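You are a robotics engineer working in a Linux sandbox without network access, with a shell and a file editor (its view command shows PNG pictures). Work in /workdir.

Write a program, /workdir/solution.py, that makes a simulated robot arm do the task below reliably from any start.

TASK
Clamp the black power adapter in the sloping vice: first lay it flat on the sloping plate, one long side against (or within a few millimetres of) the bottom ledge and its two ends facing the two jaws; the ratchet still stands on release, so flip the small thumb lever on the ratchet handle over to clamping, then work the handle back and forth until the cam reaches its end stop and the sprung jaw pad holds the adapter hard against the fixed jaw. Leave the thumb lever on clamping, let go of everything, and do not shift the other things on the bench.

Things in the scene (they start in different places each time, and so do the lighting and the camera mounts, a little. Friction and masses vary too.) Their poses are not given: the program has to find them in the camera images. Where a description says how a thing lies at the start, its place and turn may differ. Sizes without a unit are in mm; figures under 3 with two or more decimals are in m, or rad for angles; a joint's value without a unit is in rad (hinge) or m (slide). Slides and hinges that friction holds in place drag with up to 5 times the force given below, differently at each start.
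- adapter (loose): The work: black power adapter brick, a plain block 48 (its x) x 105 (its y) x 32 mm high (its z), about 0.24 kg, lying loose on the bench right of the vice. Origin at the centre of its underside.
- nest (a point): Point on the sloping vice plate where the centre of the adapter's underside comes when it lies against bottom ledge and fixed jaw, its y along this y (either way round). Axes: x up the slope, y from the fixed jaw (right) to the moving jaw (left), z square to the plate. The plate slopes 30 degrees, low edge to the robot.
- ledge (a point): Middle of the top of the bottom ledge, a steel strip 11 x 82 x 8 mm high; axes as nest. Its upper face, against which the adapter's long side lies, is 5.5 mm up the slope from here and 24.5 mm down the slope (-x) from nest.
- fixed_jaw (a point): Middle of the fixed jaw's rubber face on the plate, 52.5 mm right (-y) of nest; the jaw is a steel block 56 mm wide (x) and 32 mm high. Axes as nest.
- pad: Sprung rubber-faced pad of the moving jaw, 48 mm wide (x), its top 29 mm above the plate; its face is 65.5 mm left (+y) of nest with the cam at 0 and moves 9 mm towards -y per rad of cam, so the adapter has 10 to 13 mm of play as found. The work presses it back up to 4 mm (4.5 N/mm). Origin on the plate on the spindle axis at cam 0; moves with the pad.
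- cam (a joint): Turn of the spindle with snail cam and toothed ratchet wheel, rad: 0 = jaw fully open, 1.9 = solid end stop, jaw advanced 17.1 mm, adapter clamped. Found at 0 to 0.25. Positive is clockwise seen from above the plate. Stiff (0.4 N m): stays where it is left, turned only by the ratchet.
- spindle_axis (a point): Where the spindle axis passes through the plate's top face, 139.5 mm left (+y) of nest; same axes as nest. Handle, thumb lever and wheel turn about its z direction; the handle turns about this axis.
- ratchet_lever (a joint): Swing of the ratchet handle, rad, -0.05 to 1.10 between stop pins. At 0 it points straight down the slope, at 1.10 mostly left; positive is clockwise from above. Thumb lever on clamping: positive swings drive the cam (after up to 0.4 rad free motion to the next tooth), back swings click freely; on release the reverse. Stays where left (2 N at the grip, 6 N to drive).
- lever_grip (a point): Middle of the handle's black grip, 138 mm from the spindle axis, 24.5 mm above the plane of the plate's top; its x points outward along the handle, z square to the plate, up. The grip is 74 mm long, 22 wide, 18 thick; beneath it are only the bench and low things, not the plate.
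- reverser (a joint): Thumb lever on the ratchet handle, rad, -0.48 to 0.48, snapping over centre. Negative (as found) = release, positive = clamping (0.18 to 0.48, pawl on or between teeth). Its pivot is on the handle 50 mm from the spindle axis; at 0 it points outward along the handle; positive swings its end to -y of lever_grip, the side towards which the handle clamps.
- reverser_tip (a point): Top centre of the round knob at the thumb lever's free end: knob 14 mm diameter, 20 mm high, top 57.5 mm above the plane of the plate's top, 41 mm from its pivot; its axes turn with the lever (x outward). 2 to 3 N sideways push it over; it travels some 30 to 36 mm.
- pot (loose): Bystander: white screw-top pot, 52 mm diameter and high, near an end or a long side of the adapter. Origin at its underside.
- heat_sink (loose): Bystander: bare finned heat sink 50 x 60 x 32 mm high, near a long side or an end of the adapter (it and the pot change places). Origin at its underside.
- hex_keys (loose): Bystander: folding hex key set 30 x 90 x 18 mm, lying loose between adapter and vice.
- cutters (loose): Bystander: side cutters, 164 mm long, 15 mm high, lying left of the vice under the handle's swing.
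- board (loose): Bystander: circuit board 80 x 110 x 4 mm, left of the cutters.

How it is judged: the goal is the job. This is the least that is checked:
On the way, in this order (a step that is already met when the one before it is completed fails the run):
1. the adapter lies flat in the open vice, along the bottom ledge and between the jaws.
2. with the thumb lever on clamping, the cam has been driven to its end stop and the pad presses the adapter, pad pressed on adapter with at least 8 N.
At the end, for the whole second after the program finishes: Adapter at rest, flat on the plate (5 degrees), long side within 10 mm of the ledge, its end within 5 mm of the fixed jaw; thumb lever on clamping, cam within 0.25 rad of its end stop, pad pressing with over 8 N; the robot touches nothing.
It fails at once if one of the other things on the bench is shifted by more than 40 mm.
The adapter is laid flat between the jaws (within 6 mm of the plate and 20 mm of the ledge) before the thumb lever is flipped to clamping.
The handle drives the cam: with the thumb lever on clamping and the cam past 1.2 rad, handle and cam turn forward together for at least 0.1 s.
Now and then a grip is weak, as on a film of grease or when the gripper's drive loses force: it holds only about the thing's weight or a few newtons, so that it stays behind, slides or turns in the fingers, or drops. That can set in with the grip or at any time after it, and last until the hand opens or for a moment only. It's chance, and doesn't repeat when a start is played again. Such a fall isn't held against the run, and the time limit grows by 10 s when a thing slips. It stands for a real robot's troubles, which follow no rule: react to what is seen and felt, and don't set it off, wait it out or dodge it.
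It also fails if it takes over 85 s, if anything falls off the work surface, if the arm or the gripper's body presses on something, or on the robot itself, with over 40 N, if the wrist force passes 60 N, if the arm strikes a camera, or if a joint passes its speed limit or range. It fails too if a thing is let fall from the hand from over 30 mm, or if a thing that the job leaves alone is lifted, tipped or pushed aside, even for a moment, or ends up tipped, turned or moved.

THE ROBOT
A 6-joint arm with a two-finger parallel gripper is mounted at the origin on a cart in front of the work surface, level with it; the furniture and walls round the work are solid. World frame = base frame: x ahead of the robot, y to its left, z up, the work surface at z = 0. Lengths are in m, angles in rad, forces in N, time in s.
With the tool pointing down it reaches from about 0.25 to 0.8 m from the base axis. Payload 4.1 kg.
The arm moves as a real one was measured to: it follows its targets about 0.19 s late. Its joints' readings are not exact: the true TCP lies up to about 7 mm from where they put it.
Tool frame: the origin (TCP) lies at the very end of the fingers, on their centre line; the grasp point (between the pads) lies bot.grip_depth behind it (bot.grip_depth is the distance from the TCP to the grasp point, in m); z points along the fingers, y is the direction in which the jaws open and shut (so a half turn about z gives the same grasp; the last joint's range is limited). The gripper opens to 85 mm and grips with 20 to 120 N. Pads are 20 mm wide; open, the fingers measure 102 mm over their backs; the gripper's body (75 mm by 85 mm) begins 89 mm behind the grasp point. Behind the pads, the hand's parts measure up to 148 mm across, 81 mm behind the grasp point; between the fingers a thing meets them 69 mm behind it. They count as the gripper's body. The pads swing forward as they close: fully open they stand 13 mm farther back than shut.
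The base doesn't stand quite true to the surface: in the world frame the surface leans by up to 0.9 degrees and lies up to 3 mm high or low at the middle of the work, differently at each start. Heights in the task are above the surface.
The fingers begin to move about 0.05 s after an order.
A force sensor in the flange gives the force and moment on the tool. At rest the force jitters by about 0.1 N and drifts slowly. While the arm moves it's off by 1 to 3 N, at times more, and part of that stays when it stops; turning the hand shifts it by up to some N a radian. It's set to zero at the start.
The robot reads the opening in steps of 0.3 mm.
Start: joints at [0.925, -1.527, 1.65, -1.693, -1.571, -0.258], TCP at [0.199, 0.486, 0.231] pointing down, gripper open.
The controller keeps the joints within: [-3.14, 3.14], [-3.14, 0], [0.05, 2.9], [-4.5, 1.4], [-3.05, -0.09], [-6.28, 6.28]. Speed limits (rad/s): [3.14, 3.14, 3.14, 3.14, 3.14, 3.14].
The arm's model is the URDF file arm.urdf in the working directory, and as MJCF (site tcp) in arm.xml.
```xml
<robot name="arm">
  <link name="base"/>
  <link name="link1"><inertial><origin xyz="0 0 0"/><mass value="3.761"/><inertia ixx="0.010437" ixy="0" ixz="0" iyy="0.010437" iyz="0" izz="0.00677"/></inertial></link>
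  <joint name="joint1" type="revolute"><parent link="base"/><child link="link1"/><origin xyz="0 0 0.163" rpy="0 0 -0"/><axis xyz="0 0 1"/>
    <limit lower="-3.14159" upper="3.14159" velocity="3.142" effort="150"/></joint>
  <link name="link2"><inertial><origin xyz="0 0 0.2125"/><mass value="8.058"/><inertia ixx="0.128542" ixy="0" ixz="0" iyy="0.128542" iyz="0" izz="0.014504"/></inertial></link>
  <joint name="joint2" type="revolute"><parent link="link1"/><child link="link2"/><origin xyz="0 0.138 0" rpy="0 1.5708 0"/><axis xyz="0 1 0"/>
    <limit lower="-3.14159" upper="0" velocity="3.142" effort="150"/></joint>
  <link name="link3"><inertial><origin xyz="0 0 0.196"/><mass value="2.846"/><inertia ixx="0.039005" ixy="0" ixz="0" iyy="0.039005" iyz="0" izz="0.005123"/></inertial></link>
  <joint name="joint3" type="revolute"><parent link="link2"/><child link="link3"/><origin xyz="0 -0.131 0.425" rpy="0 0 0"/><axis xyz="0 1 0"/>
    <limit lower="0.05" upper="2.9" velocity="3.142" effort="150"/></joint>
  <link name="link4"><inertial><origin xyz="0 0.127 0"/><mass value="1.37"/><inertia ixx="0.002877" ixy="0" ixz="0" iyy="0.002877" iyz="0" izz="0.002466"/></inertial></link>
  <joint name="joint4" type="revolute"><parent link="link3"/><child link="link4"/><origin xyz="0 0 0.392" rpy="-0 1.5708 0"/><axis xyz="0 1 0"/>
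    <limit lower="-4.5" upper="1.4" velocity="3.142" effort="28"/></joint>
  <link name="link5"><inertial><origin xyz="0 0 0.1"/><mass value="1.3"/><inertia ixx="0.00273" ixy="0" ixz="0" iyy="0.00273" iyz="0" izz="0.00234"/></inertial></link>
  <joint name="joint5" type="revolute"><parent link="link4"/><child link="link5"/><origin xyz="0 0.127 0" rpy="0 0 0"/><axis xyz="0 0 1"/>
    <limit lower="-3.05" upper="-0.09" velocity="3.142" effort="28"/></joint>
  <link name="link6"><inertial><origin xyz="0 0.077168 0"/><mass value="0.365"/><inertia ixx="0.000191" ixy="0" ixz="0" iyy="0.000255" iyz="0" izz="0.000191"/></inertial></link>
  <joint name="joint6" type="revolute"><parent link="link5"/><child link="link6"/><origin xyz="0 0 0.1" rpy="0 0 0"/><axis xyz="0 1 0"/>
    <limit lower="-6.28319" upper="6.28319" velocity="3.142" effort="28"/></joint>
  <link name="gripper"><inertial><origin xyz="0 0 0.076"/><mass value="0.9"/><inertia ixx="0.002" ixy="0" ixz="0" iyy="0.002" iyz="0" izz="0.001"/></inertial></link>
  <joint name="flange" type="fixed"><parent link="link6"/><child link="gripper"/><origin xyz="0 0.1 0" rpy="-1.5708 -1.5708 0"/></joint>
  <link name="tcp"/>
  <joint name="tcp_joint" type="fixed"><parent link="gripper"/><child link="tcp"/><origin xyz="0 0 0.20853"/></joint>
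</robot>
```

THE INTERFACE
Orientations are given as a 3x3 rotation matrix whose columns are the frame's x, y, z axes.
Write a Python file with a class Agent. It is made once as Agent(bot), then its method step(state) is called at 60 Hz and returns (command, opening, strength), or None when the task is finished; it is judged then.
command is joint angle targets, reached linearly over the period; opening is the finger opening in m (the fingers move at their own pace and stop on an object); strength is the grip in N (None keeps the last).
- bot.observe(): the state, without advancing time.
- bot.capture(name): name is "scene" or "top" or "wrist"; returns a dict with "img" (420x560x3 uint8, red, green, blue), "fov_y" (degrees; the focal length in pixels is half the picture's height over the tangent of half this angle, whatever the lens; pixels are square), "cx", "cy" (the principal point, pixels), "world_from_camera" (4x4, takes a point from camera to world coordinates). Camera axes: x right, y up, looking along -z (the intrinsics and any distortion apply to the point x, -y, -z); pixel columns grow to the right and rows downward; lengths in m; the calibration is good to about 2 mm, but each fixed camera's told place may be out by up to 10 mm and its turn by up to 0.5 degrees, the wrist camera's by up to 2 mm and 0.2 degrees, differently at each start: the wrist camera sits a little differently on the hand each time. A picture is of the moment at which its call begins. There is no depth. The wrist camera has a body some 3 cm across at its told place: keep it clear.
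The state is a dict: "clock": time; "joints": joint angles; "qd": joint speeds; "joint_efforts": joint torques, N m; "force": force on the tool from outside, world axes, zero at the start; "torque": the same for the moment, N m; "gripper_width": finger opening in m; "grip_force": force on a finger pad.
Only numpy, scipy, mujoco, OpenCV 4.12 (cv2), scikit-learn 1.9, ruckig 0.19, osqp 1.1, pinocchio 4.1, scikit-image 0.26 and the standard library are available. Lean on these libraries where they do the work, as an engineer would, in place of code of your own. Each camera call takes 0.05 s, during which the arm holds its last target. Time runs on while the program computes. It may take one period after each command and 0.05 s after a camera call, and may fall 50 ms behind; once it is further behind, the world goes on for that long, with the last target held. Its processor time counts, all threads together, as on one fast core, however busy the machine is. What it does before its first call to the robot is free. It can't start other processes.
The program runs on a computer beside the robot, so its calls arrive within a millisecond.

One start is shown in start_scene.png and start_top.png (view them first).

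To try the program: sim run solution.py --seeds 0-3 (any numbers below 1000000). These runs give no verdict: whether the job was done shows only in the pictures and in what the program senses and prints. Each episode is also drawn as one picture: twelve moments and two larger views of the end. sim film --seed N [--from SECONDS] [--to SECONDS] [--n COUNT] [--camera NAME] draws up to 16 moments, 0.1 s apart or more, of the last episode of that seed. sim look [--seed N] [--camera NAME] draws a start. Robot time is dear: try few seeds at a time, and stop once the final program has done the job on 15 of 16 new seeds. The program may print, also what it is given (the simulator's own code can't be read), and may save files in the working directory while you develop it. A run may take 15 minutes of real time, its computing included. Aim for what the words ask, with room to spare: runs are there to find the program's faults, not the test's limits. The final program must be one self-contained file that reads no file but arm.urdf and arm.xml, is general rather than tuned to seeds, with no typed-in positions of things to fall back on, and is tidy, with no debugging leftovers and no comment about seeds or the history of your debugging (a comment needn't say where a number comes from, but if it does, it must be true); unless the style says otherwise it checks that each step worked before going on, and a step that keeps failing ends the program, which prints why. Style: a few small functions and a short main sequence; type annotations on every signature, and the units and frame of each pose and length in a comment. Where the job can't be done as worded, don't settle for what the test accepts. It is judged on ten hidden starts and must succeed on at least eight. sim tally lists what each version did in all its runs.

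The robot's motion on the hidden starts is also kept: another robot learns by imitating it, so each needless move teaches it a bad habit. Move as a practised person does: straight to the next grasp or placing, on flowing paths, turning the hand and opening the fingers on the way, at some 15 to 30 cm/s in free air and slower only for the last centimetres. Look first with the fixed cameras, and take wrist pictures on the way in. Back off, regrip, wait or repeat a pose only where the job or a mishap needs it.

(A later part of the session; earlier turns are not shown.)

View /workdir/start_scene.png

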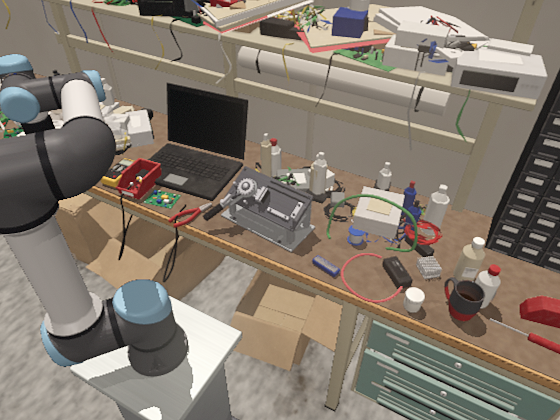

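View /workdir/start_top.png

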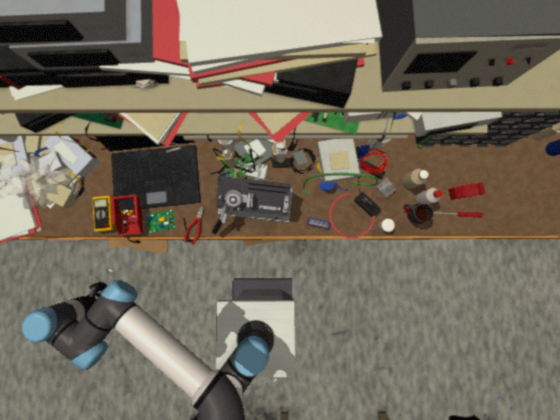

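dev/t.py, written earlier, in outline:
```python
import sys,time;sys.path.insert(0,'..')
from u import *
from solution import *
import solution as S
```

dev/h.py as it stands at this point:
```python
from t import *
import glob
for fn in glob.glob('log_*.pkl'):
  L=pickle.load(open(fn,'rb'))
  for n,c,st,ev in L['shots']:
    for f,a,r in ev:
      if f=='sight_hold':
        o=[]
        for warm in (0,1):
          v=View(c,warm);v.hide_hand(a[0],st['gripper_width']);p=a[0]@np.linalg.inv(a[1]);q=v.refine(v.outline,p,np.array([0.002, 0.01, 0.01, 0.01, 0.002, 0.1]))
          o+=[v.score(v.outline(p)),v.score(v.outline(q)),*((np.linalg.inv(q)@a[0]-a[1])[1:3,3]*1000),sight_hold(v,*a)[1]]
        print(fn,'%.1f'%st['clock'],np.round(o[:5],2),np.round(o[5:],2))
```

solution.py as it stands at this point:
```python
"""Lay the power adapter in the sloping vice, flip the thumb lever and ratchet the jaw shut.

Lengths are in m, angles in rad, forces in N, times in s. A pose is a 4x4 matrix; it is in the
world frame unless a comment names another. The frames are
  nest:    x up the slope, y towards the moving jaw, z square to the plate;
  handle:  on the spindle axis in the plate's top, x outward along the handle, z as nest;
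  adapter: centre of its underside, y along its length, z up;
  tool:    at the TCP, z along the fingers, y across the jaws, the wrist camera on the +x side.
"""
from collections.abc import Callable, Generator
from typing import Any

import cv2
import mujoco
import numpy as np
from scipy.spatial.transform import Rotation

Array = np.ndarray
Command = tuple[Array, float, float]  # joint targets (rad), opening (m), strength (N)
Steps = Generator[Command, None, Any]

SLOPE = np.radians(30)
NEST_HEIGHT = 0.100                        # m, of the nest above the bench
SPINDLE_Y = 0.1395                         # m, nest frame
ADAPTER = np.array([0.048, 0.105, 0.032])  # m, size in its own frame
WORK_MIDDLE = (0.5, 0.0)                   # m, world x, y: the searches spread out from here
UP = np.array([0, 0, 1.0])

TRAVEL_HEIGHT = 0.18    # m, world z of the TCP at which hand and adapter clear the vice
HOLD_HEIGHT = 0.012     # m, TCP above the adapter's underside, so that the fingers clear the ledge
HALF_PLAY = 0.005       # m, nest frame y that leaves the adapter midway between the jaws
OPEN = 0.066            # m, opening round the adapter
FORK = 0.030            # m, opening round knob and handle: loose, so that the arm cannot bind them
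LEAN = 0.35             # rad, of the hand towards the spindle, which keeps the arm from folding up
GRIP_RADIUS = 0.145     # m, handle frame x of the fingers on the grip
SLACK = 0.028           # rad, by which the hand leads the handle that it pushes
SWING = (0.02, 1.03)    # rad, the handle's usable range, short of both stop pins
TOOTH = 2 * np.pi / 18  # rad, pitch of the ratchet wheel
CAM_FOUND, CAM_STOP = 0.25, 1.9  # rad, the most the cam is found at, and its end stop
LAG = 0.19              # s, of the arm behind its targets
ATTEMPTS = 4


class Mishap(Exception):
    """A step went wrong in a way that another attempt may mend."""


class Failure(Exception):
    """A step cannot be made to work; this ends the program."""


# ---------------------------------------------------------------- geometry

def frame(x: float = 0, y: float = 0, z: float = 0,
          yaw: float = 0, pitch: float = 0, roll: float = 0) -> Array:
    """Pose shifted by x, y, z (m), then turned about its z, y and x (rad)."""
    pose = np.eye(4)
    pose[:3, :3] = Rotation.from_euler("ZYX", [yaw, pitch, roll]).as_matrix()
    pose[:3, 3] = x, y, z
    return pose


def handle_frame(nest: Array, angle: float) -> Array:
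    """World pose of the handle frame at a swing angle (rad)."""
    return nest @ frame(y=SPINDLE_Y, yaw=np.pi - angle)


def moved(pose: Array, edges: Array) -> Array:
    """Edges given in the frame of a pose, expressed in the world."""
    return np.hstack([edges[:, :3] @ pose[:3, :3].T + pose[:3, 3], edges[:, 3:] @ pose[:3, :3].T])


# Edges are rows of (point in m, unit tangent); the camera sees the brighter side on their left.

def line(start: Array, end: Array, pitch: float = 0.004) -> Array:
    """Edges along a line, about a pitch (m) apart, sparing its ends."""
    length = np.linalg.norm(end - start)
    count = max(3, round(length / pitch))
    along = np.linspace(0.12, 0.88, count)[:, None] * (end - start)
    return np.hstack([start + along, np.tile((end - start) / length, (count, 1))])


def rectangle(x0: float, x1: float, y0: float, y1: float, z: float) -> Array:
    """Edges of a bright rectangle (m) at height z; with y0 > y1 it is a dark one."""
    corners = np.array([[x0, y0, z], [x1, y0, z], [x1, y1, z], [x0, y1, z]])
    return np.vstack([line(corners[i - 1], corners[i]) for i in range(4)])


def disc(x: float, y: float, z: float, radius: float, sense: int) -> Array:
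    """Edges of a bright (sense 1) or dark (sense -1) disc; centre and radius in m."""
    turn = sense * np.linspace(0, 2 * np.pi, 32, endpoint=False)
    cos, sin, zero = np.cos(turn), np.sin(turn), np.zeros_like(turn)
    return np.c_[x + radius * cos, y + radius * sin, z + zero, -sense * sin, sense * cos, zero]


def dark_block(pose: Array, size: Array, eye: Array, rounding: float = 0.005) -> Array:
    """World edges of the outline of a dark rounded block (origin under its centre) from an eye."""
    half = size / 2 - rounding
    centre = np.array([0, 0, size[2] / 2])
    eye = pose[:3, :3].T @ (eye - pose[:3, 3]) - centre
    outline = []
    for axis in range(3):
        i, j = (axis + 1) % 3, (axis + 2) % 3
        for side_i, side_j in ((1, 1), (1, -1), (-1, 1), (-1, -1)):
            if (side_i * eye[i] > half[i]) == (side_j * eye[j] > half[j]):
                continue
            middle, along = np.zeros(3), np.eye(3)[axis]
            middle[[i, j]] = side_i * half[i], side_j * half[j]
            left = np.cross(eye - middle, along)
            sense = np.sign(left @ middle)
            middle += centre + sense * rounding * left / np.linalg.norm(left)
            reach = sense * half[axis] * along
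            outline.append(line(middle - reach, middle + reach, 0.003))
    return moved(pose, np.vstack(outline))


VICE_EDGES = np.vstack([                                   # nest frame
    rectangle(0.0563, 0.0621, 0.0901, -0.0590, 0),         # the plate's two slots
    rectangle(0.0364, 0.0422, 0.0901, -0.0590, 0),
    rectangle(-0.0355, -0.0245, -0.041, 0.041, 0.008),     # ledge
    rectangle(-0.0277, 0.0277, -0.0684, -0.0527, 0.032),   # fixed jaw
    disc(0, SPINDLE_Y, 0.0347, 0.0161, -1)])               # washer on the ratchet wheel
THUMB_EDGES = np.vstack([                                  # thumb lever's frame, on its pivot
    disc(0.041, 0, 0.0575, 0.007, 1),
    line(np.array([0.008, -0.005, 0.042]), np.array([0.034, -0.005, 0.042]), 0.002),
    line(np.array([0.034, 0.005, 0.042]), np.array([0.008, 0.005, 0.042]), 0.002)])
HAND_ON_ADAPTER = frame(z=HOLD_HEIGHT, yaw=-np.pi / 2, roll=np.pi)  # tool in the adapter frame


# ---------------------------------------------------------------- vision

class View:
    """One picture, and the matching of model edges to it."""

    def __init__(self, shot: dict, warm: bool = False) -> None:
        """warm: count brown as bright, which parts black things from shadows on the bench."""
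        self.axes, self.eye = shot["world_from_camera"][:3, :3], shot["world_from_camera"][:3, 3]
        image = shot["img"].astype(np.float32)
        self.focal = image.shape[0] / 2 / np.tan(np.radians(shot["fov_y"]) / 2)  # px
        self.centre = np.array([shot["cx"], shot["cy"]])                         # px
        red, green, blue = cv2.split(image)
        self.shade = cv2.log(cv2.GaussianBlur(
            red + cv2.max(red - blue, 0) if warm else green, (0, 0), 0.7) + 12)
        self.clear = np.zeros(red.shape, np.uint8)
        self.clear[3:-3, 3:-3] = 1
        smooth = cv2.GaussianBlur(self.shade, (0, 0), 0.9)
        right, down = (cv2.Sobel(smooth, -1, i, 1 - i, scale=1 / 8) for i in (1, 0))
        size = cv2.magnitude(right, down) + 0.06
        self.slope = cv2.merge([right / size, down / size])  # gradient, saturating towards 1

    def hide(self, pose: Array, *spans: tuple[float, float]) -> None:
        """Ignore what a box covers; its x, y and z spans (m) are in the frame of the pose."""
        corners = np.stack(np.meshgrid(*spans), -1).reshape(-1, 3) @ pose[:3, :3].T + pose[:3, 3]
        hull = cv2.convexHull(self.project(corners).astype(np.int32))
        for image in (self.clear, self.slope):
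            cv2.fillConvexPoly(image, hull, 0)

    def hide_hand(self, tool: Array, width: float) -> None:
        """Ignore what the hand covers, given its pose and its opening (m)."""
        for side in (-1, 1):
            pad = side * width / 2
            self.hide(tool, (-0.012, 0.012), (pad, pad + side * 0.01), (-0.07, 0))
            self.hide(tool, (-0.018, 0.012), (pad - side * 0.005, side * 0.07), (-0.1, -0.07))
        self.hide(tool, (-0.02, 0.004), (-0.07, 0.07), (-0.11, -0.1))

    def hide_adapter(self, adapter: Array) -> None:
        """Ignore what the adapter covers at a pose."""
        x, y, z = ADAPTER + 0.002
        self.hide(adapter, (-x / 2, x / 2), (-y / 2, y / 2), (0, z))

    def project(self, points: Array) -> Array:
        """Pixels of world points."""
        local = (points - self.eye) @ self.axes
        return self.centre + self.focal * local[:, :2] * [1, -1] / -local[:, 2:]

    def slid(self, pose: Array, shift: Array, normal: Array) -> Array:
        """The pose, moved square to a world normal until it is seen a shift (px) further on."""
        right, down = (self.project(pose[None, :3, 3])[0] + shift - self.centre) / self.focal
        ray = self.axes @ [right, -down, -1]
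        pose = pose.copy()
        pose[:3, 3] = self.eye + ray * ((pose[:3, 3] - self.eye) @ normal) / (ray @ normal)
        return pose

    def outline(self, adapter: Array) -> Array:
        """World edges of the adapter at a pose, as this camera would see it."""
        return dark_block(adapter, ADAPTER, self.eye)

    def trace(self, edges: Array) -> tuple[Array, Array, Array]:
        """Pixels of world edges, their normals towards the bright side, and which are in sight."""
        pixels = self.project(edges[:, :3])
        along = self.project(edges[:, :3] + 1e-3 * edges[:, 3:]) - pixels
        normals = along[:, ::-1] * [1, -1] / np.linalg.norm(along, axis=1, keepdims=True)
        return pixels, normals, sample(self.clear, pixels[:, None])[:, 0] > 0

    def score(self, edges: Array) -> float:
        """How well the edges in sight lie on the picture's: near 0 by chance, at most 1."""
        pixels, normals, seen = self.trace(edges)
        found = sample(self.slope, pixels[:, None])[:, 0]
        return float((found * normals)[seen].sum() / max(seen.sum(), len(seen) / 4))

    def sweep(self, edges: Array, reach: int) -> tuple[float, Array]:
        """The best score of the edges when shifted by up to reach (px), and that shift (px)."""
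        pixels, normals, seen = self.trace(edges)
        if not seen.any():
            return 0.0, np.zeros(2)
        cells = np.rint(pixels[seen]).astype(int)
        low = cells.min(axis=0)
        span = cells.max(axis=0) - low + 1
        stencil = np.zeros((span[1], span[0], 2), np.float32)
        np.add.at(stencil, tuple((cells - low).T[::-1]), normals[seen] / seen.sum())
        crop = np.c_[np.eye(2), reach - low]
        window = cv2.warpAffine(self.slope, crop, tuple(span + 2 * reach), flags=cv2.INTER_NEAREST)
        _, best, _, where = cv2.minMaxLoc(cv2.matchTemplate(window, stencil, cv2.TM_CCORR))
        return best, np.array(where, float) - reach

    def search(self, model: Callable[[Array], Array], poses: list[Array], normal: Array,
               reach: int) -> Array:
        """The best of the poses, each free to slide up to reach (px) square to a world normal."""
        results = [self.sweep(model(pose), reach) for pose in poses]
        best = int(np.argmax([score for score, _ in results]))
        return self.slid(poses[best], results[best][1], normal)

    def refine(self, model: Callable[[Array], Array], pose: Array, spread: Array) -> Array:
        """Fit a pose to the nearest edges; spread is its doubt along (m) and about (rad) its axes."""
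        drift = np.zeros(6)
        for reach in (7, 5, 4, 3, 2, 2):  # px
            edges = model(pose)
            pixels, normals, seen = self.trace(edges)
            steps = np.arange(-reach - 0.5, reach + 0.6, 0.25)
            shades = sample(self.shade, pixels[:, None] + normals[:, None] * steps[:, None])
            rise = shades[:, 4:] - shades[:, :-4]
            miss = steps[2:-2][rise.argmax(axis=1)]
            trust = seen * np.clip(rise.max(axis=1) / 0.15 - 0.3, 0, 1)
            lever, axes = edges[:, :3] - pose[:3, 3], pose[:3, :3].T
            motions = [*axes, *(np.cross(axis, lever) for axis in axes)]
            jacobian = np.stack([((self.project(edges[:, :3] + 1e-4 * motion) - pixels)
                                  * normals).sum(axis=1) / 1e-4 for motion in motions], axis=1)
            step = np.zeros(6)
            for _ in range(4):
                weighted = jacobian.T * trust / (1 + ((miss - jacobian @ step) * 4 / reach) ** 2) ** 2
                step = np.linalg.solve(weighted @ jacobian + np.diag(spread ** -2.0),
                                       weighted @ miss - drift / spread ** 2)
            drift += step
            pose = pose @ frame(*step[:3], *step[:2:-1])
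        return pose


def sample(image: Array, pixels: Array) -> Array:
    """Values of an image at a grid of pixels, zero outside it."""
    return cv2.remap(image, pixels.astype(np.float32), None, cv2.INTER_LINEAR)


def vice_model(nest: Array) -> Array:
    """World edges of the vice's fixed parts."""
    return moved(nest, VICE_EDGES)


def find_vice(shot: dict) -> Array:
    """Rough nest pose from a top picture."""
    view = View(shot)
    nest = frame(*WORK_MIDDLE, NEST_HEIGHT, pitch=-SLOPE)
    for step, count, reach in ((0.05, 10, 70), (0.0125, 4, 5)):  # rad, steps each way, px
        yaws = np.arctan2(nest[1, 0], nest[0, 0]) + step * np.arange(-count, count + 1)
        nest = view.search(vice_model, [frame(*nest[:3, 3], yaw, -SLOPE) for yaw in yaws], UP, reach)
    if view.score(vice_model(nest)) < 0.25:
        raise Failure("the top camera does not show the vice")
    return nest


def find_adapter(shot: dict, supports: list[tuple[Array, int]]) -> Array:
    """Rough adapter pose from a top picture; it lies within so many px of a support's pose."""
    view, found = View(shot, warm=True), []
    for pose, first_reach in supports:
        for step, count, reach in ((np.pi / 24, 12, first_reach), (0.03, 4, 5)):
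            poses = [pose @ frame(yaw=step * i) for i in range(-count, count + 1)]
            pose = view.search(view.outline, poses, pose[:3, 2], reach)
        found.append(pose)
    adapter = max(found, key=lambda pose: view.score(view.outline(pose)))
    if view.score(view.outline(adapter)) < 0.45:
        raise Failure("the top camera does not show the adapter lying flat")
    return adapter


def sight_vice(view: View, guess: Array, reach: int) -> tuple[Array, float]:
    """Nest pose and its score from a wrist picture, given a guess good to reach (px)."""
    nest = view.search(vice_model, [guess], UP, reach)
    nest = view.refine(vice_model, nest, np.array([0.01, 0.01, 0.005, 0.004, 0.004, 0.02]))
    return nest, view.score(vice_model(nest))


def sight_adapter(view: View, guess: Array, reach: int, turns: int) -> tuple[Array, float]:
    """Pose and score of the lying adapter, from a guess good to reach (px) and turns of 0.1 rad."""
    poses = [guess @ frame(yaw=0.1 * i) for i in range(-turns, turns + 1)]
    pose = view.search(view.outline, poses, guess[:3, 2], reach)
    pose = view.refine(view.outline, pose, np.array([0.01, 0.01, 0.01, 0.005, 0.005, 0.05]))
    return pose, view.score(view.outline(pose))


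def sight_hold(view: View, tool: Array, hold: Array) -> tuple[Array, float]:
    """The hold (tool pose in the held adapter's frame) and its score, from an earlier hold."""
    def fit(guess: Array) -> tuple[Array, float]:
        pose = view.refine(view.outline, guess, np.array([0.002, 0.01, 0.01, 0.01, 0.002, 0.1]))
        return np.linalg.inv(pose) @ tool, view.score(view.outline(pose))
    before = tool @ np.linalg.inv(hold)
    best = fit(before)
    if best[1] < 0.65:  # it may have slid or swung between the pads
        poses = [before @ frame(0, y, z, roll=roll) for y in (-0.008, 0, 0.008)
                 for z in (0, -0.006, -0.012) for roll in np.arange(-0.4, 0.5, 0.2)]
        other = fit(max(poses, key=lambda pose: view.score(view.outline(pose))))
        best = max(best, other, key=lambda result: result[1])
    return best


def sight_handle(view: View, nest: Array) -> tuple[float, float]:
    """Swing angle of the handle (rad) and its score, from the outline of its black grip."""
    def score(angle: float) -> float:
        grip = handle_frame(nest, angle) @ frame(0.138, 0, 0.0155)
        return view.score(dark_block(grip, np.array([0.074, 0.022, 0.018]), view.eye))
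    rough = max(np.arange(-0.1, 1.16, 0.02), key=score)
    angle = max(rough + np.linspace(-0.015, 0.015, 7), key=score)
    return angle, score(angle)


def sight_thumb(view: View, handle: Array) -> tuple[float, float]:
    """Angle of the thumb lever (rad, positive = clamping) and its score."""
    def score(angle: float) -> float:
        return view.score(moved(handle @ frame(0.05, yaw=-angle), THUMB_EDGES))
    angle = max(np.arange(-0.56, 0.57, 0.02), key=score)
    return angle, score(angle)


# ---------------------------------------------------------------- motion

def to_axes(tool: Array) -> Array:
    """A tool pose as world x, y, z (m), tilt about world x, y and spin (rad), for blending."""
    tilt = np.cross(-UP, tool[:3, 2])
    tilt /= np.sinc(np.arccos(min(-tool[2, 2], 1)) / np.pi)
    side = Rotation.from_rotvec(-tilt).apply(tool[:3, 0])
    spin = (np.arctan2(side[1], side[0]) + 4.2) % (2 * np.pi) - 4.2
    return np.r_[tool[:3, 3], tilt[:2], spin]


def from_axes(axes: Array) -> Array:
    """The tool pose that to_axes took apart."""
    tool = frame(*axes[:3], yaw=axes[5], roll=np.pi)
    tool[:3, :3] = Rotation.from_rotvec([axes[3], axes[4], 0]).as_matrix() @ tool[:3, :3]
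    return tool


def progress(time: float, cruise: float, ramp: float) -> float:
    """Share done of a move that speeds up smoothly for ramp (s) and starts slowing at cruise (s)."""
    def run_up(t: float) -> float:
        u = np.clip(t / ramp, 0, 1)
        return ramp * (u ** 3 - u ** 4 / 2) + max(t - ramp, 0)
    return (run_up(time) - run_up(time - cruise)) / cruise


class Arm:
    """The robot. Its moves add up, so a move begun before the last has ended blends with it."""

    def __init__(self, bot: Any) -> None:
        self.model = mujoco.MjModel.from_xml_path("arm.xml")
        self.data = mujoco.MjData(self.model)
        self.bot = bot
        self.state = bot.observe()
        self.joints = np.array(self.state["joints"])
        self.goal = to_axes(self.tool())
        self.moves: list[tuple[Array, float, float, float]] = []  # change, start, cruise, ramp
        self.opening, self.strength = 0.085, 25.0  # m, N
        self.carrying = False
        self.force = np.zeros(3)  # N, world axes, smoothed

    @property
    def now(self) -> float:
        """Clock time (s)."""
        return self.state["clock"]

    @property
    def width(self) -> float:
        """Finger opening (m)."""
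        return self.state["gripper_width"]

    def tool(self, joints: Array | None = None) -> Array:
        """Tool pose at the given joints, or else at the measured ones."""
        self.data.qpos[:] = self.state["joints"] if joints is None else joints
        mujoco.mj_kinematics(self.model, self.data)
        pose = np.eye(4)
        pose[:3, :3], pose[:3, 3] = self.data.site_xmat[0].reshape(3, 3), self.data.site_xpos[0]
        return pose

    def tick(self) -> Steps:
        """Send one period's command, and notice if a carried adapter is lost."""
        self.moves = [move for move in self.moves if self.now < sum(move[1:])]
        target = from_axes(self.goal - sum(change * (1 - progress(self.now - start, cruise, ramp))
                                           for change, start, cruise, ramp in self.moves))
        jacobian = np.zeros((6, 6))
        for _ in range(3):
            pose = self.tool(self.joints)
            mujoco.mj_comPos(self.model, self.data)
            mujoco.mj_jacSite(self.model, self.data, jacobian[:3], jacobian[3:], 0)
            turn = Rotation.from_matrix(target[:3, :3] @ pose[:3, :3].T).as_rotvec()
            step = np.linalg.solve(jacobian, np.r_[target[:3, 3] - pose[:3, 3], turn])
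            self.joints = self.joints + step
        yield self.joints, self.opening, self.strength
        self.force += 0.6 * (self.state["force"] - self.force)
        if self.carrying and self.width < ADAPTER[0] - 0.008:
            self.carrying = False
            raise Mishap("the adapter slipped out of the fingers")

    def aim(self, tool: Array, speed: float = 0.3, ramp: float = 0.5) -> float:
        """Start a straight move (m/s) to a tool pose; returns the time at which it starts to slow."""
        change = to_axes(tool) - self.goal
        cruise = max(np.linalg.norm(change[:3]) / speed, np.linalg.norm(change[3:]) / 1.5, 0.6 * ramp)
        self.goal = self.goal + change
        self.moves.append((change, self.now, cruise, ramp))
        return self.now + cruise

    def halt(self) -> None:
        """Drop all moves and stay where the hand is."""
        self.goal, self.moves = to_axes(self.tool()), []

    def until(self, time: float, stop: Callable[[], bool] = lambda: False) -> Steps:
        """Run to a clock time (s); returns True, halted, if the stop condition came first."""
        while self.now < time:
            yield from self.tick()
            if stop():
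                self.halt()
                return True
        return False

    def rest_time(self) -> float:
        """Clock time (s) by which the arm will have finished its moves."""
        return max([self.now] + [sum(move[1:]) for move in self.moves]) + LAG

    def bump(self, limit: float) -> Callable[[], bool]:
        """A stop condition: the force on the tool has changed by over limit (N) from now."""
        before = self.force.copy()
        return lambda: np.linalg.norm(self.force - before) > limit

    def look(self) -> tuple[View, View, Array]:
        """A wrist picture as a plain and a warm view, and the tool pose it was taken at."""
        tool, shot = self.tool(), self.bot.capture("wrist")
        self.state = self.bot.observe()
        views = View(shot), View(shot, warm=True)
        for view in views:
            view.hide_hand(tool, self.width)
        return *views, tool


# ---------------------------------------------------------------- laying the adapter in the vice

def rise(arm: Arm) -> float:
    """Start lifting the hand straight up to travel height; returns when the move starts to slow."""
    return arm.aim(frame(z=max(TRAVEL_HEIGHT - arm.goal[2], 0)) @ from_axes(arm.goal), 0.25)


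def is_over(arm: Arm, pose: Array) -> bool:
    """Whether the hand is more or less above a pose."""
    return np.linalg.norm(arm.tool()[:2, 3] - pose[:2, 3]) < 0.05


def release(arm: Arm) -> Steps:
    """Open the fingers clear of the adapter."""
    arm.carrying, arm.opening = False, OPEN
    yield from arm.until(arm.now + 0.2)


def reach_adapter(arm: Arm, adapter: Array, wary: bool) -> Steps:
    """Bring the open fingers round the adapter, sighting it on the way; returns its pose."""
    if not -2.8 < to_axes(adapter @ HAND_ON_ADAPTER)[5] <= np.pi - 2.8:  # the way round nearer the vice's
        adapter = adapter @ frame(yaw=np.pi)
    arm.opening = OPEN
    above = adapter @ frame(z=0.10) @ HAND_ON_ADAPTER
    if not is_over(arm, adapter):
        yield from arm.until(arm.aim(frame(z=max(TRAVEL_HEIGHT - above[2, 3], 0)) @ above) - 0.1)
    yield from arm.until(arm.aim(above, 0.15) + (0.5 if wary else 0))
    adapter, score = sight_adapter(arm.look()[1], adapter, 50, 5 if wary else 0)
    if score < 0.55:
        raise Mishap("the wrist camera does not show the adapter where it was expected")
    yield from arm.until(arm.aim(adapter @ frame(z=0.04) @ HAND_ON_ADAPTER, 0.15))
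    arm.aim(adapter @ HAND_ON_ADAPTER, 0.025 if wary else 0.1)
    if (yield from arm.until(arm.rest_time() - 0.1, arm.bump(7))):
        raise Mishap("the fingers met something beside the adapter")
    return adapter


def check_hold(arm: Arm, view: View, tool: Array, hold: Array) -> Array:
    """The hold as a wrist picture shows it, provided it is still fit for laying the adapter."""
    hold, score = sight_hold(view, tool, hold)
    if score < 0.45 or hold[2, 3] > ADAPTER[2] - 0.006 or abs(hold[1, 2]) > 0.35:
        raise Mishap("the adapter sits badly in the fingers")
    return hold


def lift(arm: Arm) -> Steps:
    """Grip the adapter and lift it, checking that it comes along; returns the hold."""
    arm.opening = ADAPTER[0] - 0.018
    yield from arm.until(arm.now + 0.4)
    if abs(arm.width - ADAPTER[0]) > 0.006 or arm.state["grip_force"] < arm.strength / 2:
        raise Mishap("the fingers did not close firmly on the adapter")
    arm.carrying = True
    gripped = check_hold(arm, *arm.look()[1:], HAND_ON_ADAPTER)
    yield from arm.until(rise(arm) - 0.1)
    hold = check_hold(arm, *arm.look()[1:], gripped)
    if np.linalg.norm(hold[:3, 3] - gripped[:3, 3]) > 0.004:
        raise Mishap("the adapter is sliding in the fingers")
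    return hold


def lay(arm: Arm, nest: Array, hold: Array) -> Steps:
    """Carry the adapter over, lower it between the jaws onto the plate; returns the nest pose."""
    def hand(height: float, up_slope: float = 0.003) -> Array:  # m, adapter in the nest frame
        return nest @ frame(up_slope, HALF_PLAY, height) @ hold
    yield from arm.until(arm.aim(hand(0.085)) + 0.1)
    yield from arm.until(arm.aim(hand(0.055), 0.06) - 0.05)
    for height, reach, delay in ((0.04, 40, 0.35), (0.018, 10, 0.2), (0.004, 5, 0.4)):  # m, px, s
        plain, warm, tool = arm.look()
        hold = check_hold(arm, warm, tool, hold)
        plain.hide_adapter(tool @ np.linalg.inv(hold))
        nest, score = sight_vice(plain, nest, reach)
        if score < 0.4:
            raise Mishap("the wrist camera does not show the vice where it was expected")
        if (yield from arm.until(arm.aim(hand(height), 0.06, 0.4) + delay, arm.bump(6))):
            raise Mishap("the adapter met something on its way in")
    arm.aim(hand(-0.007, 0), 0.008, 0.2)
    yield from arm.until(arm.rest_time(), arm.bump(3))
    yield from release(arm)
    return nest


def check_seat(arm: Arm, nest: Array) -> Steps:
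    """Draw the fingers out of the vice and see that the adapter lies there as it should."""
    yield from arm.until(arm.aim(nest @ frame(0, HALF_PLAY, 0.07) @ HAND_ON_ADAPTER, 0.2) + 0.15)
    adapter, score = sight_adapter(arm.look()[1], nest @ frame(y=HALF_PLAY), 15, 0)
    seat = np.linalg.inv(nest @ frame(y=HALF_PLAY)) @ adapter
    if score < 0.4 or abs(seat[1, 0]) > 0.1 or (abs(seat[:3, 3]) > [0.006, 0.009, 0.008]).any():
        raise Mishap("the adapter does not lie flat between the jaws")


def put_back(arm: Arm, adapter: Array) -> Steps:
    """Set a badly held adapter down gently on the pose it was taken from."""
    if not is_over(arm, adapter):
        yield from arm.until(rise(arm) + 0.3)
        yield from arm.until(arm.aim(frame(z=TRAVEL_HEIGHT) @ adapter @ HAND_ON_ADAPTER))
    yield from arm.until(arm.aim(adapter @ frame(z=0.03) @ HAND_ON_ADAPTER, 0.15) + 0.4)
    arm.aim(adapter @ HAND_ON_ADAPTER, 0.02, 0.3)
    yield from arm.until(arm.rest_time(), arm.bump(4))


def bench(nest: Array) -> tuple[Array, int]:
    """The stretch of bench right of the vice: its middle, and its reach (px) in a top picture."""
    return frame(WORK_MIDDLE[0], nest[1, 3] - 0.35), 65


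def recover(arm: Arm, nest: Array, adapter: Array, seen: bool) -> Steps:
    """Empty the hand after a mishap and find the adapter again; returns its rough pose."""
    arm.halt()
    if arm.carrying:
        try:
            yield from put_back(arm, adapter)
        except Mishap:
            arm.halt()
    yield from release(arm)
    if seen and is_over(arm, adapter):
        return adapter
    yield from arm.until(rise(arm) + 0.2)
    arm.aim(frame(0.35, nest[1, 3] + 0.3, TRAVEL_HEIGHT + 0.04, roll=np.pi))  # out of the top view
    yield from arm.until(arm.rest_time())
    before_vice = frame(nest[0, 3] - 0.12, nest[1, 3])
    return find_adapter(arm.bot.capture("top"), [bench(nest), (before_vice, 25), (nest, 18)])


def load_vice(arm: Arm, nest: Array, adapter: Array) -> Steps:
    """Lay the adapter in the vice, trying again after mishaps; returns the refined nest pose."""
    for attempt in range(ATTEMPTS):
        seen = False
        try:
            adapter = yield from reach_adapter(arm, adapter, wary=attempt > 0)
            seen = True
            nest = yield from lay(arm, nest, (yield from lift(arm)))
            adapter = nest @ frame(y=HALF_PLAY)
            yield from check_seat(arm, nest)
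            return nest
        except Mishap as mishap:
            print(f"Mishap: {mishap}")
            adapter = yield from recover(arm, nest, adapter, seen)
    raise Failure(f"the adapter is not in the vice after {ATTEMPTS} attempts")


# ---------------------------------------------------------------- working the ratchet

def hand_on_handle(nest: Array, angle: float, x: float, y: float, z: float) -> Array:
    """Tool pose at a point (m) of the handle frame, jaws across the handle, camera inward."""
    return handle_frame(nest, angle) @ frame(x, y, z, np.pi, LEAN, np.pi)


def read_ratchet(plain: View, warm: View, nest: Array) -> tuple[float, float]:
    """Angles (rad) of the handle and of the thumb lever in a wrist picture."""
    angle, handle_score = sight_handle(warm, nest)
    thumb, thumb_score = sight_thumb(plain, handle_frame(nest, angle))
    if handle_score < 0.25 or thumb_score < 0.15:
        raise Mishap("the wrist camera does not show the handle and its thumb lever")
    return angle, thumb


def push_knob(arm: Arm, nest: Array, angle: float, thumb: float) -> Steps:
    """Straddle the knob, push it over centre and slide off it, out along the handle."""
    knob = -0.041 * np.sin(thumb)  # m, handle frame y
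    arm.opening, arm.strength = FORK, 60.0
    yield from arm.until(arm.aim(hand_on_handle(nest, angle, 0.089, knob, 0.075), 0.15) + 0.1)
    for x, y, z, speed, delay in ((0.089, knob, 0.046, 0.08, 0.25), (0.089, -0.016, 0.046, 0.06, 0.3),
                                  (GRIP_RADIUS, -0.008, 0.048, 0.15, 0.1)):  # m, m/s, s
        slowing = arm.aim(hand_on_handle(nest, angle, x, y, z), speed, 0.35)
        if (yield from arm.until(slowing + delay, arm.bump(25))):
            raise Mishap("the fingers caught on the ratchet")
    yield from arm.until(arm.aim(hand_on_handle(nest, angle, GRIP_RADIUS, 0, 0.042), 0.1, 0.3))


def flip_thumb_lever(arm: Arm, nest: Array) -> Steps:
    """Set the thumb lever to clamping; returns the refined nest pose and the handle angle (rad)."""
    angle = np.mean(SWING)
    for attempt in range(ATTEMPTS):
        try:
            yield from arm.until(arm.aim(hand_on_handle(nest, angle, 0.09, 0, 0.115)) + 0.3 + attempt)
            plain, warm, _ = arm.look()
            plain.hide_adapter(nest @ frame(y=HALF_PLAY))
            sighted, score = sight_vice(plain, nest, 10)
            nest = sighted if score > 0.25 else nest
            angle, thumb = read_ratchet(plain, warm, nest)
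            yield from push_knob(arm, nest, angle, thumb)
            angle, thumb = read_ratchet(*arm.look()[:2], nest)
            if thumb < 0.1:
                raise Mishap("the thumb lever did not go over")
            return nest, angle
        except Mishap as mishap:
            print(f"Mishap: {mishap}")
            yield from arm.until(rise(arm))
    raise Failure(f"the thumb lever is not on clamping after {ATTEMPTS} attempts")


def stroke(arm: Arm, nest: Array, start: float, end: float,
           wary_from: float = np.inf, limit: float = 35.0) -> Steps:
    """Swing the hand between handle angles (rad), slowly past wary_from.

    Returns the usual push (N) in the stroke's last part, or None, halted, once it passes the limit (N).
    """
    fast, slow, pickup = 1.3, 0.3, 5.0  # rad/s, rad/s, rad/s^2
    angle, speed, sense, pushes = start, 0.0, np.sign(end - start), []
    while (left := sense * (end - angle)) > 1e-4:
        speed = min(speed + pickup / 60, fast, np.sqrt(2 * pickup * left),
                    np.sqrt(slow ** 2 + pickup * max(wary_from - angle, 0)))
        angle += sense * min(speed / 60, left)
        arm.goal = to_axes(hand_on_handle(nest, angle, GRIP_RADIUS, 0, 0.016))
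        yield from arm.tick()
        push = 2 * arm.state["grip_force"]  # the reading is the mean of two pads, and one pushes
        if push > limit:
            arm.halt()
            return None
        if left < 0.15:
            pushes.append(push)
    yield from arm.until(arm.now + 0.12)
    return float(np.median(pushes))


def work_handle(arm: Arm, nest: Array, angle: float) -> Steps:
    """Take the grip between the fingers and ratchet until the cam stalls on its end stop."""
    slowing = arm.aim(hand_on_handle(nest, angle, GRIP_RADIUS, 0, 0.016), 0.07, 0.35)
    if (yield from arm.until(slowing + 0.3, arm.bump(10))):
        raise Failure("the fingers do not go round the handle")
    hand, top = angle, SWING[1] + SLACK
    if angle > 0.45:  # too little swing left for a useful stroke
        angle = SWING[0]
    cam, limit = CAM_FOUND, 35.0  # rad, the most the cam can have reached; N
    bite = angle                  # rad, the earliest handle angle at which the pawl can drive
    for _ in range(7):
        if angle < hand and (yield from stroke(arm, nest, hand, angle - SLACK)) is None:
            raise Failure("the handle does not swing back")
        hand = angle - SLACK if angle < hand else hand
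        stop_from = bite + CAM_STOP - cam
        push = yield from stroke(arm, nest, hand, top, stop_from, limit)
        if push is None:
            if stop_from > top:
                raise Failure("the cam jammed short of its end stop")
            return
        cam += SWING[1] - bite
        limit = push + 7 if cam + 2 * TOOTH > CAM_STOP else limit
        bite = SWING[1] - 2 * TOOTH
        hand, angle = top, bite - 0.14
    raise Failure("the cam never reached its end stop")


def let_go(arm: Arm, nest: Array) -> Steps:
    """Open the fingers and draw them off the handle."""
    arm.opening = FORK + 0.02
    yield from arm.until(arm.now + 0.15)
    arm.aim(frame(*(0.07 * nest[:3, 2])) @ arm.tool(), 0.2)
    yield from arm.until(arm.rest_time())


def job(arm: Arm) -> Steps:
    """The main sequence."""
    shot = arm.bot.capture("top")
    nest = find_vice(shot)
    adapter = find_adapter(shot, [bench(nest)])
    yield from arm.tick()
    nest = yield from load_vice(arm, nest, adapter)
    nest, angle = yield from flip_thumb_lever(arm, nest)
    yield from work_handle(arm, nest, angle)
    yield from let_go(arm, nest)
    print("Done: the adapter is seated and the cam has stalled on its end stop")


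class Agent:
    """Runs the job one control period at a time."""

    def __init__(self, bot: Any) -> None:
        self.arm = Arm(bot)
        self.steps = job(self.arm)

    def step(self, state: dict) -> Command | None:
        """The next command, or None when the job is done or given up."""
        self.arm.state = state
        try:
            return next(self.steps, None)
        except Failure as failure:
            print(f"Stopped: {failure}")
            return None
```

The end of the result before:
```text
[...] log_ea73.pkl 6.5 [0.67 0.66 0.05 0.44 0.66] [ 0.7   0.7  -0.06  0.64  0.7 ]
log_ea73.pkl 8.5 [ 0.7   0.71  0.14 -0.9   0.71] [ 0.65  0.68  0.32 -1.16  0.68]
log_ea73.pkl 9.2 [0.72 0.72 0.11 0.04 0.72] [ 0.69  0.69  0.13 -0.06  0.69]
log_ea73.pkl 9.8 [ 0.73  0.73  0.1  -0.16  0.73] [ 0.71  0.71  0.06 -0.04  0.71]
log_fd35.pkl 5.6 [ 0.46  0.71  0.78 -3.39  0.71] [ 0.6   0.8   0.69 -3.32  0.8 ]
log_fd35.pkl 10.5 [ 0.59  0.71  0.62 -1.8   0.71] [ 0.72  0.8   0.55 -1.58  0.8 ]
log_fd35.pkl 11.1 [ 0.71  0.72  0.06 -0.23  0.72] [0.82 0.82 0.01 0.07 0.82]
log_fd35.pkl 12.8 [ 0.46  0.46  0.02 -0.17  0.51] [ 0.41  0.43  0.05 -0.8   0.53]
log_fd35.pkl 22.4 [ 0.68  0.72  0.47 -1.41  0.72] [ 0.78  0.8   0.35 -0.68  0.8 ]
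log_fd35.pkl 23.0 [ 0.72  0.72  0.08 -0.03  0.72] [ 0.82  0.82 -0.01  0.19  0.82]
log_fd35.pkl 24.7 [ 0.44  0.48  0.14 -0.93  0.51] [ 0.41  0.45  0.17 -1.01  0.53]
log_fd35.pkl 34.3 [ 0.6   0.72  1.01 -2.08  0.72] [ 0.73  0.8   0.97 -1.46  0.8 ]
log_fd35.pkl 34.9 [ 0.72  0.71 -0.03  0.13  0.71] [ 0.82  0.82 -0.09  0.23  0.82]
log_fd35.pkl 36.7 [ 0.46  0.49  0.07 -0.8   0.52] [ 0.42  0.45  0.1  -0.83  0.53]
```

```bash
cd /workdir; python - <<'E'
s=open('solution.py').read()
def rep(a,b):
    global s
    assert a in s,a
    s=s.replace(a,b)
def between(a,b,new):
    global s
    i=s.index(a);j=s.index(b,i);s=s[:i]+new+s[j:]
rep("HOLD_HEIGHT = 0.012 ","HOLD_HEIGHT = 0.0135")
rep("UP = np.array","SHELF_X = 0.67                             # m, world x from which the shelf is in the arm's way\nUP = np.array")
rep("    view, found = View(shot, warm=True), []\n","    view, found = View(shot, warm=True), []\n    view.hide(frame(), (SHELF_X, 1.5), (-1, 1), (0, 0))\n")
between("def sight_hold","def sight_handle",'''def sight_hold(view: View, tool: Array, hold: Array) -> tuple[Array, float]:
    """The hold (tool pose in the held adapter's frame) and its score, from an earlier hold."""
    def fit(guess: Array) -> tuple[Array, float]:
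        pose = view.refine(view.outline, guess, np.array([0.002, 0.01, 0.01, 0.01, 0.002, 0.1]))
        return np.linalg.inv(pose) @ tool, view.score(view.outline(pose))
    before = tool @ np.linalg.inv(hold)
    near = fit(before)
    if near[1] > 0.65:
        return near
    slipped = [before @ frame(0, y, z, roll=roll) for y in (-0.008, 0, 0.008)
               for z in (0, -0.006, -0.012) for roll in np.arange(-0.4, 0.5, 0.2)]
    far = fit(max(slipped, key=lambda pose: view.score(view.outline(pose))))
    return far if far[1] > near[1] + 0.1 else near


def markings(view: View, adapter: Array) -> Array:
    """The picture's gradients over the top face of the adapter at a pose, one row per point."""
    x, y = np.mgrid[-0.016:0.016:0.0005, -0.045:0.045:0.0005].reshape(2, -1)  # m, adapter frame
    face = np.c_[x, y, np.full_like(x, ADAPTER[2])] @ adapter[:3, :3].T + adapter[:3, 3]
    return sample(view.slope, view.project(face)[:, None])[:, 0]


def likeness(earlier: Array, later: Array) -> float:
    """Share of the boldest earlier markings that are still in their place."""
    bold = np.argsort((earlier ** 2).sum(axis=1))[-len(earlier) // 12:]
    return float((earlier[bold] * later[bold]).sum() / (earlier[bold] ** 2).sum())


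''')
between("def check_hold","def check_seat",'''class Hold:
    """How the adapter sits in the fingers, kept up to date from wrist pictures."""

    def __init__(self, view: View, tool: Array) -> None:
        self.pose = HAND_ON_ADAPTER  # of the tool, in the adapter frame
        self.measure(view, tool)

    def adapter(self, tool: Array) -> Array:
        """World pose of the adapter when the tool is at a pose."""
        return tool @ np.linalg.inv(self.pose)

    def measure(self, view: View, tool: Array) -> None:
        """Take the hold from the adapter's outline; it must be fit for laying the adapter."""
        self.pose, score = sight_hold(view, tool, self.pose)
        self.marks = markings(view, self.adapter(tool))
        if score < 0.42 or self.pose[2, 3] > ADAPTER[2] - 0.005 or abs(self.pose[1, 2]) > 0.35:
            raise Mishap("the adapter sits badly in the fingers")

    def has_slipped(self, view: View, tool: Array) -> bool:
        """Whether the lettering on the adapter has moved since the hold was measured."""
        return likeness(self.marks, markings(view, self.adapter(tool))) < 0.45


def lift(arm: Arm) -> Steps:
    """Grip the adapter and lift it, checking that it comes along; returns the hold."""
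    def is_weak() -> bool:
        return arm.state["grip_force"] < arm.strength / 2
    arm.opening = ADAPTER[0] - 0.018
    yield from arm.until(arm.now + 0.4)
    if abs(arm.width - ADAPTER[0]) > 0.006 or is_weak():
        raise Mishap("the fingers did not close firmly on the adapter")
    arm.carrying = True
    plain, _, tool = arm.look()
    hold = Hold(plain, tool)
    if (yield from arm.until(rise(arm) - 0.1, is_weak)):
        raise Mishap("the grip has gone weak")
    plain, _, tool = arm.look()
    if hold.has_slipped(plain, tool):
        gripped = hold.pose
        hold.measure(plain, tool)
        if np.linalg.norm(hold.pose[:3, 3] - gripped[:3, 3]) > 0.003:
            raise Mishap("the adapter is sliding in the fingers")
    return hold


def lay(arm: Arm, nest: Array, hold: Hold) -> Steps:
    """Carry the adapter over and lower it plumb between the jaws; returns the nest pose."""
    def hand(height: float) -> Array:  # m, of the adapter above the plate
        return nest @ frame(0.001 + max(height, 0) * np.tan(SLOPE), HALF_PLAY, height) @ hold.pose
    yield from arm.until(arm.aim(hand(0.075)) + 0.1)
    yield from arm.until(arm.aim(hand(0.052), 0.06) - 0.05)
    for height, reach, delay in ((0.038, 40, 0.3), (0.017, 10, 0.1), (0.004, 5, 0.35)):  # m, px, s
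        plain, _, tool = arm.look()
        if hold.has_slipped(plain, tool):
            hold.measure(plain, tool)
        plain.hide_adapter(hold.adapter(tool))
        nest, score = sight_vice(plain, nest, reach)
        if score < 0.35:
            raise Mishap("the wrist camera does not show the vice where it was expected")
        if (yield from arm.until(arm.aim(hand(height), 0.07, 0.4) + delay, arm.bump(6))):
            raise Mishap("the adapter met something on its way in")
    arm.aim(hand(-0.007), 0.008, 0.2)
    yield from arm.until(arm.rest_time(), arm.bump(3))
    yield from release(arm)
    return nest


''')
rep("sight_adapter(arm.look()[1], nest @ frame(y=HALF_PLAY), 15, 0)","sight_adapter(arm.look()[0], nest @ frame(y=HALF_PLAY), 15, 0)")
rep("if score < 0.4 or abs(seat","if score < 0.35 or abs(seat")
rep('''    yield from arm.until(arm.aim(adapter @ frame(z=0.03) @ HAND_ON_ADAPTER, 0.15) + 0.4)
''','''    low = adapter @ frame(z=0.03) @ HAND_ON_ADAPTER
    if arm.goal[2] > low[2, 3]:
        yield from arm.until(arm.aim(low, 0.15) + 0.4)
''')
rep('''    for attempt in range(ATTEMPTS):
        seen = False''','''    fallen = False
    for _ in range(ATTEMPTS):
        seen = False''')
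rep("wary=attempt > 0","fallen")
rep("            adapter = yield from recover(arm, nest, adapter, seen)\n","""            yield from empty_hand(arm, adapter)
            if not (seen and is_over(arm, adapter)):
                adapter, fallen = (yield from look_around(arm, nest)), True
""")
rep('''def recover(arm: Arm, nest: Array, adapter: Array, seen: bool) -> Steps:
    """Empty the hand after a mishap and find the adapter again; returns its rough pose."""''','''def empty_hand(arm: Arm, adapter: Array) -> Steps:
    """Stop after a mishap and open the fingers, first returning a held adapter to its pose."""''')
rep('''    if seen and is_over(arm, adapter):
        return adapter
''','''

def look_around(arm: Arm, nest: Array) -> Steps:
    """Clear the top camera's view and find the adapter again; returns its rough pose."""
''')
rep("  # out of the top view","")
rep("arm.aim(above, 0.15) + (0.5 if wary else 0))","arm.aim(above, 0.15) + (0.4 if wary or near else 0))")
rep("    if not is_over(arm, adapter):\n        yield from arm.until(arm.aim(frame(z=max","    if not (near := is_over(arm, adapter)):\n        yield from arm.until(arm.aim(frame(z=max")
rep("50, 5 if wary else 0)","50, 5 if wary or near else 0)")
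rep("0.089, -0.016, 0.046","0.089, -0.015, 0.046")
rep("1.3, 0.3, 5.0","1.3, 0.4, 5.0")
between("def work_handle","def let_go",'''def work_handle(arm: Arm, nest: Array, angle: float) -> Steps:
    """Take the grip between the fingers and ratchet until the cam stalls on its end stop."""
    slowing = arm.aim(hand_on_handle(nest, angle, GRIP_RADIUS, 0, 0.016), 0.07, 0.35)
    if (yield from arm.until(slowing + 0.3, arm.bump(10))):
        raise Failure("the fingers do not go round the handle")
    back, front = SWING[0] - SLACK, SWING[1] + SLACK
    cam, limit = CAM_FOUND, MAX_PUSH  # the most that the cam can have reached (rad)
    for count in range(MAX_STROKES):
        if angle > 0.3:  # too little swing is left for a useful stroke
            if (yield from stroke(arm, nest, angle, back)) is None:
                raise Failure("the handle does not swing back")
            angle = back
        bite = SWING[1] - 2 * TOOTH if count else angle  # the earliest the pawl can drive from
        stop_from = bite + CAM_STOP - cam
        push = yield from stroke(arm, nest, angle, front, stop_from, limit)
        if push is None and stop_from > front:
            raise Failure("the cam jammed short of its end stop")
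        if push is None:
            return
        angle, cam, limit = front, cam + SWING[1] - bite, min(push + STALL_RISE, MAX_PUSH)
    raise Failure("the cam never reached its end stop")


''')
rep("limit: float = 35.0","limit: float = MAX_PUSH")
rep("LAG = ","""MAX_PUSH = 38.0         # N, on the handle
STALL_RISE = 8.0        # N, by which the push outgrows that of the last stroke at the end stop
MAX_STROKES = 7
LAG = """)
open('solution.py','w').write(s)
E
cd dev; cat > h.py <<'E'
from t import *
import glob
for fn in glob.glob('log_*.pkl'):
  L=pickle.load(open(fn,'rb'));o=[]
  for n,c,st,ev in L['shots']:
    for f,a,r in ev:
      if f=='sight_hold':
        v=View(c);v.hide_hand(a[0],st['gripper_width'])
        if abs(a[1][2,3]-.012)<1e-7: h=sight_hold(v,*a)[0];m=markings(v,a[0]@np.linalg.inv(h));o.append('|');continue
        o.append([round(likeness(m,markings(v,a[0]@np.linalg.inv(h)@d)),2) for d in (frame(),frame(z=.001),frame(z=.002),frame(z=.005),frame(y=.001),frame(roll=.05),frame(roll=.2))])
  print(fn,*o,sep='\n')
E
python h.py
```

```text
log_d8a4.pkl
|
[1.0, 0.89, 0.61, 0.17, 0.66, 0.52, 0.33]
[0.94, 0.84, 0.57, 0.14, 0.64, 0.46, 0.3]
|
[1.01, 0.92, 0.64, 0.18, 0.69, 0.5, 0.33]
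[0.93, 0.85, 0.59, 0.15, 0.65, 0.48, 0.31]
|
[1.01, 0.91, 0.63, 0.16, 0.68, 0.5, 0.31]
[0.94, 0.85, 0.59, 0.14, 0.66, 0.47, 0.28]
[0.94, 0.84, 0.57, 0.16, 0.64, 0.49, 0.31]
[0.95, 0.85, 0.58, 0.14, 0.64, 0.51, 0.32]
log_3864.pkl
|
[1.0, 0.89, 0.6, 0.15, 0.67, 0.56, 0.33]
[1.0, 0.88, 0.59, 0.11, 0.67, 0.55, 0.32]
[1.0, 0.88, 0.58, 0.11, 0.66, 0.54, 0.33]
[1.0, 0.87, 0.58, 0.11, 0.66, 0.55, 0.32]
log_ea73.pkl
|
[1.0, 0.9, 0.62, 0.17, 0.7, 0.57, 0.37]
[1.0, 0.9, 0.63, 0.15, 0.71, 0.55, 0.37]
[1.0, 0.89, 0.61, 0.15, 0.7, 0.57, 0.36]
[1.0, 0.89, 0.62, 0.15, 0.7, 0.56, 0.36]
log_fd35.pkl
|
|
[1.01, 0.9, 0.61, 0.16, 0.68, 0.56, 0.37]
[0.99, 0.87, 0.58, 0.14, 0.66, 0.54, 0.38]
|
[1.01, 0.88, 0.59, 0.16, 0.67, 0.56, 0.38]
[0.99, 0.86, 0.57, 0.13, 0.65, 0.54, 0.37]
|
[1.01, 0.89, 0.61, 0.18, 0.68, 0.56, 0.37]
[0.99, 0.88, 0.59, 0.14, 0.67, 0.52, 0.35]
```

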